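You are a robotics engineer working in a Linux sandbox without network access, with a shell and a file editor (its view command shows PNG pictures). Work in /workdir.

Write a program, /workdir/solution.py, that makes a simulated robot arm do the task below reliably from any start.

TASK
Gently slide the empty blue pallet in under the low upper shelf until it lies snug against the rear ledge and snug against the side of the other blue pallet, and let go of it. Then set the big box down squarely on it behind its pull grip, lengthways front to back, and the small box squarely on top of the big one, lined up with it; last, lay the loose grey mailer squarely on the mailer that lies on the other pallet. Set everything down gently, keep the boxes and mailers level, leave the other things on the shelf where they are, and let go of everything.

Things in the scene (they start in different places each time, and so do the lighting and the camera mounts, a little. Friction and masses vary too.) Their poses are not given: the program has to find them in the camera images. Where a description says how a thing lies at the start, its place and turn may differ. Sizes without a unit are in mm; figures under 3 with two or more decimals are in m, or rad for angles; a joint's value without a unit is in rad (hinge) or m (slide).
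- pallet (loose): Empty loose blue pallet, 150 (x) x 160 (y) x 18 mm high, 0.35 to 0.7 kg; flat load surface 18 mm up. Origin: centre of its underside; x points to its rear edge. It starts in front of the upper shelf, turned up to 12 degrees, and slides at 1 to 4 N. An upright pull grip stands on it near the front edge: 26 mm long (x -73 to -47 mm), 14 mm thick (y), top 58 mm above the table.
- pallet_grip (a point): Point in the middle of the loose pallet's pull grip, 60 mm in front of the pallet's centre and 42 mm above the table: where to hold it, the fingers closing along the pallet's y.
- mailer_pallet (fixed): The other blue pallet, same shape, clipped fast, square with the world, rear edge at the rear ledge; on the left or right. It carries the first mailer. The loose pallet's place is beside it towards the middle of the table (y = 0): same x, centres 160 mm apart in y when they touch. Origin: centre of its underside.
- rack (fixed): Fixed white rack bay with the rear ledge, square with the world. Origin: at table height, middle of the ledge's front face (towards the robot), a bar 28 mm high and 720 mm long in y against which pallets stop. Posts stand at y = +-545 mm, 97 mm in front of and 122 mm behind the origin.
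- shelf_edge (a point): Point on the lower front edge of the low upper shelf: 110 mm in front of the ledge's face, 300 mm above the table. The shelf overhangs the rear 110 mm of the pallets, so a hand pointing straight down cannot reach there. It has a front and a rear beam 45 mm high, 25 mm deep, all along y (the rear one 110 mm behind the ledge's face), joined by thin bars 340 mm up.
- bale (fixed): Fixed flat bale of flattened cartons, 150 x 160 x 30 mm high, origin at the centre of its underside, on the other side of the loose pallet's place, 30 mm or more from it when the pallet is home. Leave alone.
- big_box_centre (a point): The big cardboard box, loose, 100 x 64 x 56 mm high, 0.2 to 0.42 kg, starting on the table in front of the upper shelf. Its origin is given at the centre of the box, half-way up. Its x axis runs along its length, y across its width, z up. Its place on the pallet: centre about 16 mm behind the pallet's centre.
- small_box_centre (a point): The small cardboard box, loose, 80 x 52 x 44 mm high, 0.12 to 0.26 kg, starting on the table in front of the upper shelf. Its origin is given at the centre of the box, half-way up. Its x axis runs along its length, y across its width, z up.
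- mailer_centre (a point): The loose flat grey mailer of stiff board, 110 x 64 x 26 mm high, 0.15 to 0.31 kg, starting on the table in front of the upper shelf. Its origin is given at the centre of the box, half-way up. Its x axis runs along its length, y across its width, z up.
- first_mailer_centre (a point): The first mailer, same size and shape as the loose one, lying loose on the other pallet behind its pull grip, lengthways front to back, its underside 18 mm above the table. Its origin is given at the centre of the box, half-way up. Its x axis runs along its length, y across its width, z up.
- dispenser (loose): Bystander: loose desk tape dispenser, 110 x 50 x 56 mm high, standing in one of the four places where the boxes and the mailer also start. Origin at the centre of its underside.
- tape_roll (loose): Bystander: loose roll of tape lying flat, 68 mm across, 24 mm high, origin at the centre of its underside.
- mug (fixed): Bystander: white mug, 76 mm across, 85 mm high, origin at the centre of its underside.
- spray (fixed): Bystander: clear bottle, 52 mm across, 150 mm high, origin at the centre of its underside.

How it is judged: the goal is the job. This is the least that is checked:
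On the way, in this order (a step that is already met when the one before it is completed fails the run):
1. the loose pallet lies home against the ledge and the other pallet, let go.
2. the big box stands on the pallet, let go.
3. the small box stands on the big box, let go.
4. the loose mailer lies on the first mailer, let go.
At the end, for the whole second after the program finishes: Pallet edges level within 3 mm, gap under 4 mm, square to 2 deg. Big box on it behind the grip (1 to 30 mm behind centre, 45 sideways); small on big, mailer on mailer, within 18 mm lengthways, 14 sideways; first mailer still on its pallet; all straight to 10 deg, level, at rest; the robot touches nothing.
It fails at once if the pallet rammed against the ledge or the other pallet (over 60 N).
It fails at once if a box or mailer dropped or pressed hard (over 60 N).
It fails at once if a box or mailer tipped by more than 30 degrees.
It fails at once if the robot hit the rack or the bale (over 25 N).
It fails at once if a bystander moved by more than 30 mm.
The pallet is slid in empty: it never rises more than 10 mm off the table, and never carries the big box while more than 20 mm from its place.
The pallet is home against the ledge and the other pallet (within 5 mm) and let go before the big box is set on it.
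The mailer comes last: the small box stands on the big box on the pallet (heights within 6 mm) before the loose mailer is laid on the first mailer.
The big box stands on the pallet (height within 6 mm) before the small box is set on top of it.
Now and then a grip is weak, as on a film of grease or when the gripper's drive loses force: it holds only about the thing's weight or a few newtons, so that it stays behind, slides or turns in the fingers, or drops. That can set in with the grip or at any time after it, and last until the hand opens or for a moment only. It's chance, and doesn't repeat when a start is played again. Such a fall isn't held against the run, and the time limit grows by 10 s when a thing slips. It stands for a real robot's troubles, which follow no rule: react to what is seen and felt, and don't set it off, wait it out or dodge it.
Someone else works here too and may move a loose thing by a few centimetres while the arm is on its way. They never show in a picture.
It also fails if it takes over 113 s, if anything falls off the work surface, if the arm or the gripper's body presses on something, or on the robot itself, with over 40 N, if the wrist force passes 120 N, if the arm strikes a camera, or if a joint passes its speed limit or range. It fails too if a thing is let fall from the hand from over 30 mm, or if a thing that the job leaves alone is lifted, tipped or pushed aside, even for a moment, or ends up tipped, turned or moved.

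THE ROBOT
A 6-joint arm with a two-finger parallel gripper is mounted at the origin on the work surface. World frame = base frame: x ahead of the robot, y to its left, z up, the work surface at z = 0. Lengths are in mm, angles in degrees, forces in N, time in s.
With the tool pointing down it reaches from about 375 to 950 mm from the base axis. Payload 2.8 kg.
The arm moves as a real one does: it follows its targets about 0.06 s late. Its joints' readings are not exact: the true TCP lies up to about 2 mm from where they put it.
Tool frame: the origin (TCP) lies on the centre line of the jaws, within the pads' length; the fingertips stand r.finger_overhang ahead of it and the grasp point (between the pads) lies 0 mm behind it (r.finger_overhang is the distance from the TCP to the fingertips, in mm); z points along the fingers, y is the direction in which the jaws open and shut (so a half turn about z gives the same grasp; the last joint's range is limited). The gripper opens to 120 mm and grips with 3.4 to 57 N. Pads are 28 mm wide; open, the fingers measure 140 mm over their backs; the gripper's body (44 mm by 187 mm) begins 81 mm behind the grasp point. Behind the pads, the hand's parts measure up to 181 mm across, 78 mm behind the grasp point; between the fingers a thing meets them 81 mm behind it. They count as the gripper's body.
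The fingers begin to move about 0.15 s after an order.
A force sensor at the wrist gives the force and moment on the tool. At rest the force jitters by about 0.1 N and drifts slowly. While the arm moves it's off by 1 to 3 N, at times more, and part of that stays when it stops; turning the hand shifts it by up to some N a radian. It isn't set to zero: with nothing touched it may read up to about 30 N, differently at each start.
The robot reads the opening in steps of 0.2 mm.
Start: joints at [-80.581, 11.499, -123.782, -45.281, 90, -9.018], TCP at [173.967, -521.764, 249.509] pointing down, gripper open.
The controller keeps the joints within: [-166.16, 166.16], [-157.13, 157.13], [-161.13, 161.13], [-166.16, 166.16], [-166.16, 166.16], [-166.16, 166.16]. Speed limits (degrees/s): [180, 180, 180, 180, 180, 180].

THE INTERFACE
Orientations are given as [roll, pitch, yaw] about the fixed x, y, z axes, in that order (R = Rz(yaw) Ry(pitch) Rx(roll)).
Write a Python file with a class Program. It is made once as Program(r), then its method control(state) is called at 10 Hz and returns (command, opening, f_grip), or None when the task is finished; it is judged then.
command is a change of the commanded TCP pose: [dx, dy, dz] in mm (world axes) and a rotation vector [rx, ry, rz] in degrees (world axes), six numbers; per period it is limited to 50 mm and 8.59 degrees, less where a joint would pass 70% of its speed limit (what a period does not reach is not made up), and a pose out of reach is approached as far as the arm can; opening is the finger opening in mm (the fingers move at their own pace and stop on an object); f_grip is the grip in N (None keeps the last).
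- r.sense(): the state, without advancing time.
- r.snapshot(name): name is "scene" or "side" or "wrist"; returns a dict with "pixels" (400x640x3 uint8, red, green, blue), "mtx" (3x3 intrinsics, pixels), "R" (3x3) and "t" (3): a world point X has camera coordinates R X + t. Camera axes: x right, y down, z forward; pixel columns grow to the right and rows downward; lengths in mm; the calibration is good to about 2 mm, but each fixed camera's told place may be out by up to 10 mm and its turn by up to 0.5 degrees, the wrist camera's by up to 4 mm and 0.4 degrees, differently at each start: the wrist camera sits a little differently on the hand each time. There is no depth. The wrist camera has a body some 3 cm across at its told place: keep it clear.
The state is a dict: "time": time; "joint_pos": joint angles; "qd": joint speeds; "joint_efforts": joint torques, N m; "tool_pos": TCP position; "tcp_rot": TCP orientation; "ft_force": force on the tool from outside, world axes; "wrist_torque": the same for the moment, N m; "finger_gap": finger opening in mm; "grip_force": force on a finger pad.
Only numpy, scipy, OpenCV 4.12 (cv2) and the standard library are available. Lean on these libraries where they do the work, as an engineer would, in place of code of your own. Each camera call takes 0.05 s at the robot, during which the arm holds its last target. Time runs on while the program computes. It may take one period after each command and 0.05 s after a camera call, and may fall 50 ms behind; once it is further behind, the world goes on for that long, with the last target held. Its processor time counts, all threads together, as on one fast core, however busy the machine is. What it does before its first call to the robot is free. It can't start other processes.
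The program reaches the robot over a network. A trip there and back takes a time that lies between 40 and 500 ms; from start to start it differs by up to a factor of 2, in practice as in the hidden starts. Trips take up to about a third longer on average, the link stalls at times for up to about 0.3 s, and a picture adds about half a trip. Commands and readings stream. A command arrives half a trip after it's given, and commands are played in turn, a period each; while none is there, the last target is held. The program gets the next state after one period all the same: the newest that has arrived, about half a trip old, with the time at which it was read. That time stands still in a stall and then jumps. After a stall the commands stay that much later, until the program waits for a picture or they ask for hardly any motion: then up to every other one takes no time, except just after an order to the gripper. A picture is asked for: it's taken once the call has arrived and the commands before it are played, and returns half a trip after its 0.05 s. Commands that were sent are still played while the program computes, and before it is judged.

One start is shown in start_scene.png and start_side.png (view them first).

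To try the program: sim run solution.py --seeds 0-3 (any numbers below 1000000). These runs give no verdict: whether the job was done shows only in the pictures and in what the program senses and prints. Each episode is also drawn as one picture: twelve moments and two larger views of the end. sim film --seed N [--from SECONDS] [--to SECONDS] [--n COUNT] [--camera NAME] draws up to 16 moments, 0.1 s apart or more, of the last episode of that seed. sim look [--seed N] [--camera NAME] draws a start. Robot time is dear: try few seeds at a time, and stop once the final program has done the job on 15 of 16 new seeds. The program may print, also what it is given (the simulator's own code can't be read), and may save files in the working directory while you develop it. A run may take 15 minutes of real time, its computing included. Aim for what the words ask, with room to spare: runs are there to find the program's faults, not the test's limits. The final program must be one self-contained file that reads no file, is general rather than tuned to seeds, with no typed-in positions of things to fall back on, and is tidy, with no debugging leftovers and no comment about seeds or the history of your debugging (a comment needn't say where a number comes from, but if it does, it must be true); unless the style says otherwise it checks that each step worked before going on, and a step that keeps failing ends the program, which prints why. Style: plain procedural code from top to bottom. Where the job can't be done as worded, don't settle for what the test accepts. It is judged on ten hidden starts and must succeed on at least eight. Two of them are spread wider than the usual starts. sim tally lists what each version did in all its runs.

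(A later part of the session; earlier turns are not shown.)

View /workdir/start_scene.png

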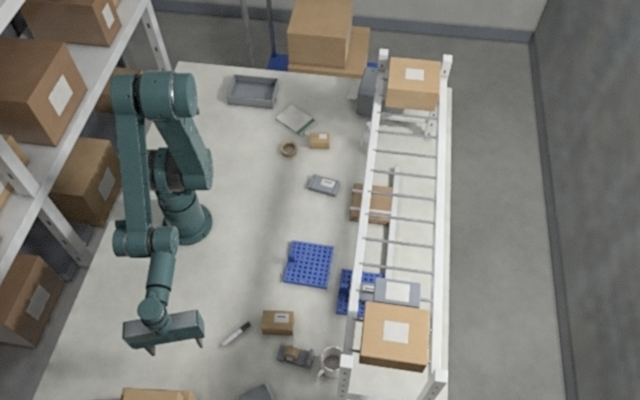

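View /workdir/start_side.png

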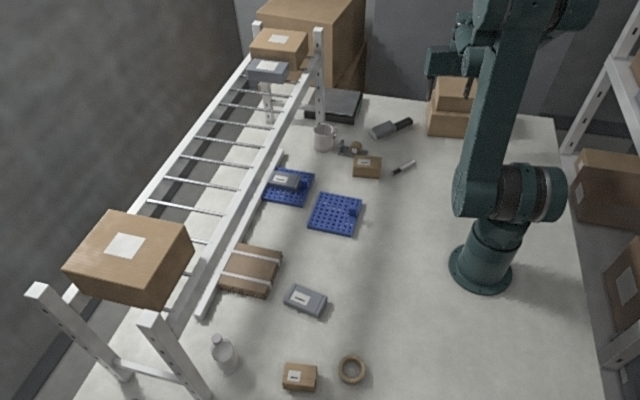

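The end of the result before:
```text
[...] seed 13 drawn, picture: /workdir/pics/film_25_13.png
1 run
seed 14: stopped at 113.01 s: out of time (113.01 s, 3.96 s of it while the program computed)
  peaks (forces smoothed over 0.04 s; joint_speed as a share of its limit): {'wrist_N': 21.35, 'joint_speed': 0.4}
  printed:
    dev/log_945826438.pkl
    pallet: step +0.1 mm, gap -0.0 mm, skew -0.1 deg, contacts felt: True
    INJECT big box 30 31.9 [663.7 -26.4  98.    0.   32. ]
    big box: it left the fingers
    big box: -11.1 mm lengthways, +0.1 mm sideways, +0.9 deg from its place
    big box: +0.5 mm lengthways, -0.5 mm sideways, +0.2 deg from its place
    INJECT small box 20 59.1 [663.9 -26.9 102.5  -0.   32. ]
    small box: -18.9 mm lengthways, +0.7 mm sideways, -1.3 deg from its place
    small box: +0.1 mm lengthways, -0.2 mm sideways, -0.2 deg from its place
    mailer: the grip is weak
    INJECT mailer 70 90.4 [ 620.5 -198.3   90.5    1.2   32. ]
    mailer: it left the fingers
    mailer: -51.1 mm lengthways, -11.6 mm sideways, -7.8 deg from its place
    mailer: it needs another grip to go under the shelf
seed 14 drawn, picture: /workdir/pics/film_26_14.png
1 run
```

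```bash
cd /workdir; python3 dev/show.py dev/log_899140327.pkl i 26 45; cp dev/sheet.png dev/sheet2.png; python3 dev/show.py dev/log_899140327.pkl p | awk '$1>26' | cut -c1-140; python3 dev/show.py dev/log_945826438.pkl pi 88 115 | awk '$1>30' | cut -c1-110
```

View /workdir/dev/sheet2.png

View /workdir/dev/sheet.png

```text
26.6 place_parcel/carry_in/look [544.5 -34.2  98.    0.   32. ] F [-1.1 11.8 -0.6] gap 63.8 25.0
26.7 place_parcel/carry_in/move [546.6 -34.2  98.    0.   32. ] F [-1.1 11.  -0.1] gap 63.8 25.0
28.5 place_parcel/carry_in/look [684.5 -34.2  98.    0.   32. ] F [-0.1 12.2 -0.2] gap 63.8 25.0
28.6 place_parcel/carry_in/set_down/move [684.5 -34.2  96.5   0.   32. ] F [-1.1 12.2  0.5] gap 63.8 25.0
29.6 place_parcel/carry_in/set_down/creep/settle [684.5 -34.2  76.    0.   32. ] F [ 2.4 11.3  9.6] gap 63.8 25.0
29.9 place_parcel/carry_in/set_down/creep [684.5 -34.2  75.3   0.   32. ] F [ 1.4 11.5  8.1] gap 63.8 25.0
31.1 place_parcel/carry_in/set_down/open_to [684.5 -34.2  73.3   0.   32. ] F [-3.5 12.4 15.2] gap 63.8 25.0
31.5 place_parcel/move [684.5 -34.2  76.4   0.   32. ] F [-1.7 11.5  2.2] gap 76.7 0.0
33.1 place_parcel/look [528.  -34.2 105.    0.   32. ] F [-2.4 12.2  3.2] gap 78.9 0.0
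33.2 place_parcel/recover/travel/move [528.  -34.2 108.7   0.   31.9] F [-3.  11.9  3.5] gap 78.9 0.0
34.2 place_parcel/recover/look [528.  -34.2 160.    0.   30. ] F [ 0.7 11.   4.7] gap 78.9 0.0
34.3 place_parcel/recover/travel/move [528.  -34.2 160.    0.   30. ] F [-2.1 10.3  4.4] gap 78.9 0.0
35.6 place_parcel/recover/look [528.   75.8 200.    0.   30. ] F [-3.2 13.2  4.3] gap 78.9 0.0
35.7 place_parcel/recover/travel/move [528.   75.8 200.    0.   30. ] F [-1.5 11.7  3.4] gap 78.9 0.0
37.4 place_parcel/recover/look [ 528.  -144.2  200.     0.    30. ] F [-1.3  8.4  2.3] gap 78.9 0.0
37.5 place_parcel/recover/travel/move [ 528.  -144.2  200.     0.    30. ] F [-1.3 11.5  3.4] gap 78.9 0.0
39.0 place_parcel/recover/look [528.  -17.1 260.    0.   30. ] F [-1.8 13.   2.9] gap 78.9 0.0
39.1  [528.  -17.1 260.    0.   30. ] F [-1.5 12.2  2.5] gap 78.9 0.0
30.4 place_parcel/carry_in/look [542.5 -26.4  98.    0.   32. ] F [ 4.2  2.8 -4.3] gap 63.8 25.0
30.5 place_parcel/carry_in/move [544.7 -26.4  98.    0.   32. ] F [ 4.9  3.2 -5. ] gap 63.8 25.0
32.3 place_parcel/carry_in/look [682.5 -26.4  98.    0.   32. ] F [ 5.5  3.3 -1.1] gap 68.7 0.0
32.4 place_parcel/carry_in/set_down/move [682.5 -26.4  96.5   0.   32. ] F [ 4.8  4.  -1.3] gap 69.8 0.0
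33.0 place_parcel/carry_in/set_down/move/command [682.5 -26.4  95.6   0.   32. ] F [ 4.9  3.  -1.3] gap 0.4 0.
33.1 place_parcel/open_to [682.5 -26.4  95.3   0.   32. ] F [ 4.2  2.9 -1.8] gap 0.4 0.0
33.9 place_parcel/recover/travel/move [682.5 -26.4  99.2   0.   32. ] F [ 4.4  2.9 -1.7] gap 78.0 0.0
35.5 place_parcel/recover/look [526.  -26.4 160.    0.   30. ] F [ 4.4  2.9 -0.4] gap 78.9 0.0
35.6 place_parcel/grasp_thing/travel/move [526.  -26.4 160.    0.   30. ] F [ 5.1  3.  -0.9] gap 78.9 0.0
37.2 place_parcel/grasp_thing/look [561.1 -28.  103.    0.9  32. ] F [ 4.1  1.8 -0.8] gap 78.9 0.0
37.3 place_parcel/grasp_thing/move [561.3 -27.9 103.    0.9  32. ] F [ 5.2  3.  -1.8] gap 78.9 0.0
39.5 place_parcel/grasp_thing/close_on [671.3 -26.2  46.    0.9  32. ] F [ 4.8  3.  -0.2] gap 78.9 0.0
40.1 place_parcel/carry_in/see_grip/look [671.3 -26.2  46.    0.9  32. ] F [ 4.8  3.4 -1.7] gap 63.8 24.9
40.2 place_parcel/carry_in/move [671.3 -26.2  48.    0.9  32. ] F [ 4.7  3.3 -1.7] gap 63.8 24.9
41.3 place_parcel/carry_in/look [671.3 -26.2  98.    0.9  32. ] F [ 4.7  3.8 -5.3] gap 63.8 24.9
41.4 place_parcel/carry_in/move [671.3 -26.2 100.8   0.9  32. ] F [ 4.8  3.  -5.9] gap 63.8 24.9
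42.9 place_parcel/carry_in/look [541.8 -26.4  98.    0.   32. ] F [ 5.2  2.  -5.9] gap 63.8 24.9
43.0 place_parcel/carry_in/move [543.9 -26.4  98.    0.   32. ] F [ 5.5  2.9 -4.5] gap 63.8 24.9
44.8 place_parcel/carry_in/look [681.8 -26.4  98.    0.   32. ] F [ 4.1  2.4 -4.6] gap 63.8 24.9
44.9 place_parcel/carry_in/set_down/move [681.8 -26.4  96.5   0.   32. ] F [ 4.5  3.7 -4.7] gap 63.8 24.9
46.1 place_parcel/carry_in/set_down/creep/settle [681.8 -26.4  49.5   0.   32. ] F [ 4.1  3.2 -4.4] gap 63.8 2
46.5 place_parcel/carry_in/set_down/creep [681.8 -26.4  48.8   0.   32. ] F [ 4.3  2.7 -5. ] gap 63.8 24.9
47.5 place_parcel/carry_in/set_down/open_to [681.8 -26.4  45.8   0.   32. ] F [1.4 3.3 2.7] gap 63.8 24.9
47.9 place_parcel/move [681.8 -26.4  49.1   0.   32. ] F [ 3.8  3.  -2.2] gap 75.4 0.0
49.6 place_parcel/look [526.  -26.4 105.    0.   32. ] F [ 5.9  2.9 -1.7] gap 78.9 0.0
49.7 place_parcel/grasp_thing/travel/move [526.  -26.4 105.    0.   32. ] F [ 4.   2.7 -0.7] gap 78.9 0.0
51.8 place_parcel/grasp_thing/look [358.8 286.7  79.9   8.   32. ] F [ 4.   3.2 -1.9] gap 66.9 0.0
51.9 place_parcel/grasp_thing/move [359.  287.2  79.9   8.6  32. ] F [ 4.7  3.9 -0.5] gap 66.9 0.0
53.5 place_parcel/grasp_thing/close_on [395.7 293.1  20.5   8.8  32. ] F [ 3.9  3.3 -1.3] gap 66.9 0.0
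54.0 place_parcel/carry_in/see_grip/look [395.7 293.1  20.5   8.8  32. ] F [ 4.7  3.3 -1.7] gap 51.7 25.0
54.0 place_parcel/carry_in/move [395.7 293.1  22.5   8.8  32. ] F [ 4.7  3.1 -1.6] gap 51.7 25.0
55.3 place_parcel/carry_in/look [395.7 293.1 102.5   8.8  32. ] F [ 4.6  2.6 -3.5] gap 51.7 25.0
55.4 place_parcel/carry_in/move [396.7 290.9 102.5   8.8  32. ] F [ 4.4  3.3 -3. ] gap 51.7 25.0
57.6 place_parcel/carry_in/look [542.8 -27.3 102.5   0.2  32. ] F [ 5.2  2.4 -2.5] gap 51.7 25.0
57.7 place_parcel/carry_in/move [545.  -27.3 102.5   0.1  32. ] F [ 4.8  2.2 -3.3] gap 51.7 25.0
59.5 place_parcel/carry_in/look [682.8 -26.9 102.5  -0.   32. ] F [ 5.3  2.6 -1.5] gap 56.9 0.0
59.6 place_parcel/carry_in/move [682.  -26.9 102.5  -0.   32. ] F [ 4.6  3.4 -1.8] gap 58.0 0.0
60.5 place_parcel/carry_in/set_down/move [677.2 -26.9 102.5  -0.   32. ] F [0.5 2.6 7. ] gap 51.7 25.0
60.7 place_parcel/carry_in/set_down/creep/settle [677.2 -26.9 102.5  -0.   32. ] F [8.2 2.3 3.4] gap 51.7 25.0
62.2 place_parcel/carry_in/set_down/creep [677.2 -26.9 101.8  -0.   32. ] F [8.9 2.1 4.6] gap 51.7 25.0
62.8 place_parcel/carry_in/set_down/open_to [677.2 -26.9 105.4  -0.   32. ] F [8.  1.9 9. ] gap 51.7 25.0
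63.2 place_parcel/move [677.2 -26.9 103.7  -0.   32. ] F [ 3.7  3.5 -2.7] gap 63.3 0.0
64.7 place_parcel/look [526.  -26.8 149.   -0.   32. ] F [ 4.   3.1 -0.1] gap 66.9 0.0
64.8 place_parcel/grasp_thing/travel/move [526.  -26.8 149.   -0.   32. ] F [3.  3.6 0.1] gap 66.9 0.0
66.0 place_parcel/grasp_thing/look [553.7 -23.6 103.   -1.3  32. ] F [ 4.9  3.  -1.9] gap 66.9 0.0
66.2 place_parcel/grasp_thing/move [553.9 -23.3 103.   -1.5  32. ] F [ 4.6  2.9 -1.9] gap 66.9 0.0
68.3 place_parcel/grasp_thing/close_on [663.9 -26.1  94.5  -1.5  32. ] F [ 4.7  2.8 -0.6] gap 66.9 0.0
68.9 place_parcel/carry_in/see_grip/look [663.9 -26.1  94.5  -1.5  32. ] F [3.9 2.7 0.4] gap 52.0 24.8
69.0 place_parcel/carry_in/move [663.9 -26.1  96.5  -1.5  32. ] F [3.4 2.8 1.2] gap 52.0 24.8
69.6 place_parcel/carry_in/look [663.9 -26.1 102.5  -1.5  32. ] F [0.9 3.  5.7] gap 52.0 24.8
69.7 place_parcel/carry_in/move [663.9 -26.1 102.8  -1.5  32. ] F [ 5.3  3.1 -3.3] gap 52.0 24.8
71.5 place_parcel/carry_in/look [542.4 -26.8 102.5  -0.   32. ] F [ 3.2  3.4 -1.4] gap 52.0 24.8
71.5 place_parcel/carry_in/move [544.6 -26.8 102.5  -0.   32. ] F [ 3.5  2.5 -3. ] gap 52.0 24.8
73.3 place_parcel/carry_in/look [682.1 -26.8 102.5   0.1  32. ] F [ 4.6  3.7 -3.6] gap 52.0 24.8
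73.4 place_parcel/carry_in/set_down/move [682.1 -26.8 101.4   0.1  32. ] F [ 4.4  2.8 -3.3] gap 52.0 24.8
74.0 place_parcel/carry_in/set_down/creep/settle [682.1 -26.8  98.    0.1  32. ] F [ 4.5  2.5 -3.2] gap 52.0 2
74.4 place_parcel/carry_in/set_down/creep [682.1 -26.8  97.3   0.1  32. ] F [ 4.5  2.8 -2.9] gap 52.0 24.8
75.3 place_parcel/carry_in/set_down/open_to [682.1 -26.8  95.    0.1  32. ] F [0.6 2.7 5.1] gap 52.0 24.8
75.7 place_parcel/move [682.1 -26.8  97.9   0.1  32. ] F [ 3.9  2.9 -2.6] gap 63.3 0.0
77.3 place_parcel/look [526.  -27.  149.    0.1  32. ] F [ 3.6  2.5 -1.3] gap 66.9 0.0
77.4 place_parcel/grasp_thing/travel/move [526.  -27.  149.    0.1  32. ] F [ 4.3  2.9 -1.3] gap 66.9 0.0
79.4 place_parcel/grasp_thing/look [ 378.9 -263.3   79.9  -14.8   32. ] F [ 4.4  4.  -2.5] gap 78.9 0.0
79.5 place_parcel/grasp_thing/move [ 379.6 -262.6   79.9  -14.7   32. ] F [ 5.2  2.6 -2.1] gap 78.9 0.0
81.1 place_parcel/grasp_thing/close_on [ 415.8 -271.7   20.5  -14.7   32. ] F [ 4.7  1.3 -1.2] gap 78.9 0.0
81.6 place_parcel/carry_in/see_grip/look [ 415.8 -271.7   20.5  -14.7   32. ] F [ 4.8  2.9 -1.2] gap 63.8 25.0
81.7 place_parcel/carry_in/open_to [ 415.8 -271.7   20.5  -14.7   32. ] F [ 4.7  2.7 -1.2] gap 63.8 18.7
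82.4 place_parcel/grasp_thing/travel/move [ 415.8 -271.7   25.3  -14.7   32. ] F [ 4.2  2.3 -1.3] gap 75.4 0.0
83.6 place_parcel/grasp_thing/look [ 379.9 -262.3   79.9  -14.7   32. ] F [ 4.   3.1 -1.7] gap 78.9 0.0
83.7 place_parcel/grasp_thing/move [ 379.9 -262.3   79.9  -14.6   32. ] F [ 4.2  2.1 -1.1] gap 78.9 0.0
85.3 place_parcel/grasp_thing/close_on [ 415.8 -271.7   20.5  -14.5   32. ] F [ 4.3  1.4 -0.2] gap 78.9 0.0
86.0 place_parcel/carry_in/see_grip/look [ 415.8 -271.7   20.5  -14.5   32. ] F [ 4.8  2.6 -1.4] gap 63.8 25.0
86.1 place_parcel/carry_in/move [ 415.8 -271.7   22.6  -14.5   32. ] F [ 4.5  2.7 -1.3] gap 63.8 25.0
87.5 place_parcel/carry_in/look [ 415.8 -271.7   90.5  -14.5   32. ] F [ 4.6  2.5 -4.4] gap 63.8 25.0
87.6 place_parcel/carry_in/move [ 418.9 -270.    90.5  -14.1   32. ] F [ 4.6  3.3 -3.6] gap 63.8 25.0
89.2 place_parcel/carry_in/look [ 544.  -201.2   90.5    1.6   32. ] F [ 5.6  2.5 -4.1] gap 63.8 25.0
89.3 place_parcel/carry_in/move [ 546.1 -201.    90.5    1.5   32. ] F [ 6.7  3.5 -4.8] gap 63.8 25.0
91.1 place_parcel/carry_in/move/command [ 684.4 -196.9   90.5    1.2   32. ] F [ 5.2  2.  -1.5] gap 54.4 0.0
91.3 place_parcel/open_to [ 685.  -196.9   90.5    1.2   32. ] F [2.7 2.9 6. ] gap 13.4 21.0
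91.9 place_parcel/recover/travel/move [ 685.  -196.9   94.5    1.2   32. ] F [ 5.   2.4 -1.5] gap 75.6 0.0
93.6 place_parcel/recover/look [ 526.  -197.4  160.     0.    30. ] F [ 6.5  1.7 -0.5] gap 78.9 0.0
93.8 place_parcel/grasp_thing/travel/move [ 525.8 -197.9  156.2   -0.4   30.1] F [ 4.   2.8 -1.9] gap 78.9 0.0
95.3 place_parcel/grasp_thing/look [ 523.5 -203.8  103.    -6.6   32. ] F [ 2.5  2.8 -0.6] gap 78.9 0.0
95.4 place_parcel/grasp_thing/move [ 523.2 -203.9  103.    -6.5   32. ] F [ 4.3  4.  -0.7] gap 78.9 0.0
97.8 place_parcel/grasp_thing/close_on [ 632.4 -216.3   71.8   -6.4   32. ] F [ 4.6  3.  -1.7] gap 78.9 0.0
98.2 place_parcel/carry_in/see_grip/look [ 632.4 -216.3   71.8   -6.4   32. ] F [ 4.4  1.6 -3.4] gap 66.9 25.0
98.3 place_parcel/carry_in/move [ 632.4 -216.3   73.6   -6.4   32. ] F [ 4.3  2.2 -3.1] gap 66.9 25.0
99.2 place_parcel/carry_in/look [ 632.4 -216.3   90.5   -6.4   32. ] F [ 4.1  3.2 -4.7] gap 66.9 25.0
99.3 place_parcel/park/move [ 632.4 -216.3   93.7   -6.4   32. ] F [ 4.4  3.7 -4.9] gap 66.9 25.0
102.0 place_parcel/park/look [512.3 -26.4 103.    0.   32. ] F [ 4.7  1.6 -3.8] gap 66.9 25.0
102.1 place_parcel/park/set_down/move [512.3 -26.4 101.5   0.   32. ] F [ 3.8  2.1 -2.9] gap 66.9 25.0
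103.7 place_parcel/park/set_down/creep/settle [512.3 -26.4  52.2   0.   32. ] F [ 4.9  3.  -4. ] gap 66.9 25.0
104.0 place_parcel/park/set_down/creep [512.3 -26.4  51.5   0.   32. ] F [ 4.6  3.  -3.5] gap 66.9 25.0
107.6 place_parcel/park/set_down/open_to [512.3 -26.4  30.7   0.   32. ] F [0.5 3.7 6.2] gap 66.9 25.0
108.0 place_parcel/grasp_thing/travel/move [512.3 -26.4  35.2   0.   32. ] F [ 3.7  2.6 -3.1] gap 75.8 0.0
109.2 place_parcel/grasp_thing/look [474.1 -26.4  79.9   0.   32. ] F [ 3.4  3.7 -0.8] gap 78.9 0.0
109.3 place_parcel/grasp_thing/move [475.1 -25.5  79.9   0.2  32. ] F [ 4.   2.5 -0.2] gap 78.9 0.0
111.0 place_parcel/grasp_thing/close_on [514.2 -23.2  20.5   0.7  32. ] F [ 4.9  2.6 -1.7] gap 78.9 0.0
111.5 place_parcel/carry_in/see_grip/look [514.2 -23.2  20.5   0.7  32. ] F [ 4.9  3.2 -1.7] gap 63.8 25.0
111.6 place_parcel/carry_in/move [514.2 -23.2  22.6   0.7  32. ] F [ 4.6  3.2 -1.8] gap 63.8 25.0
```

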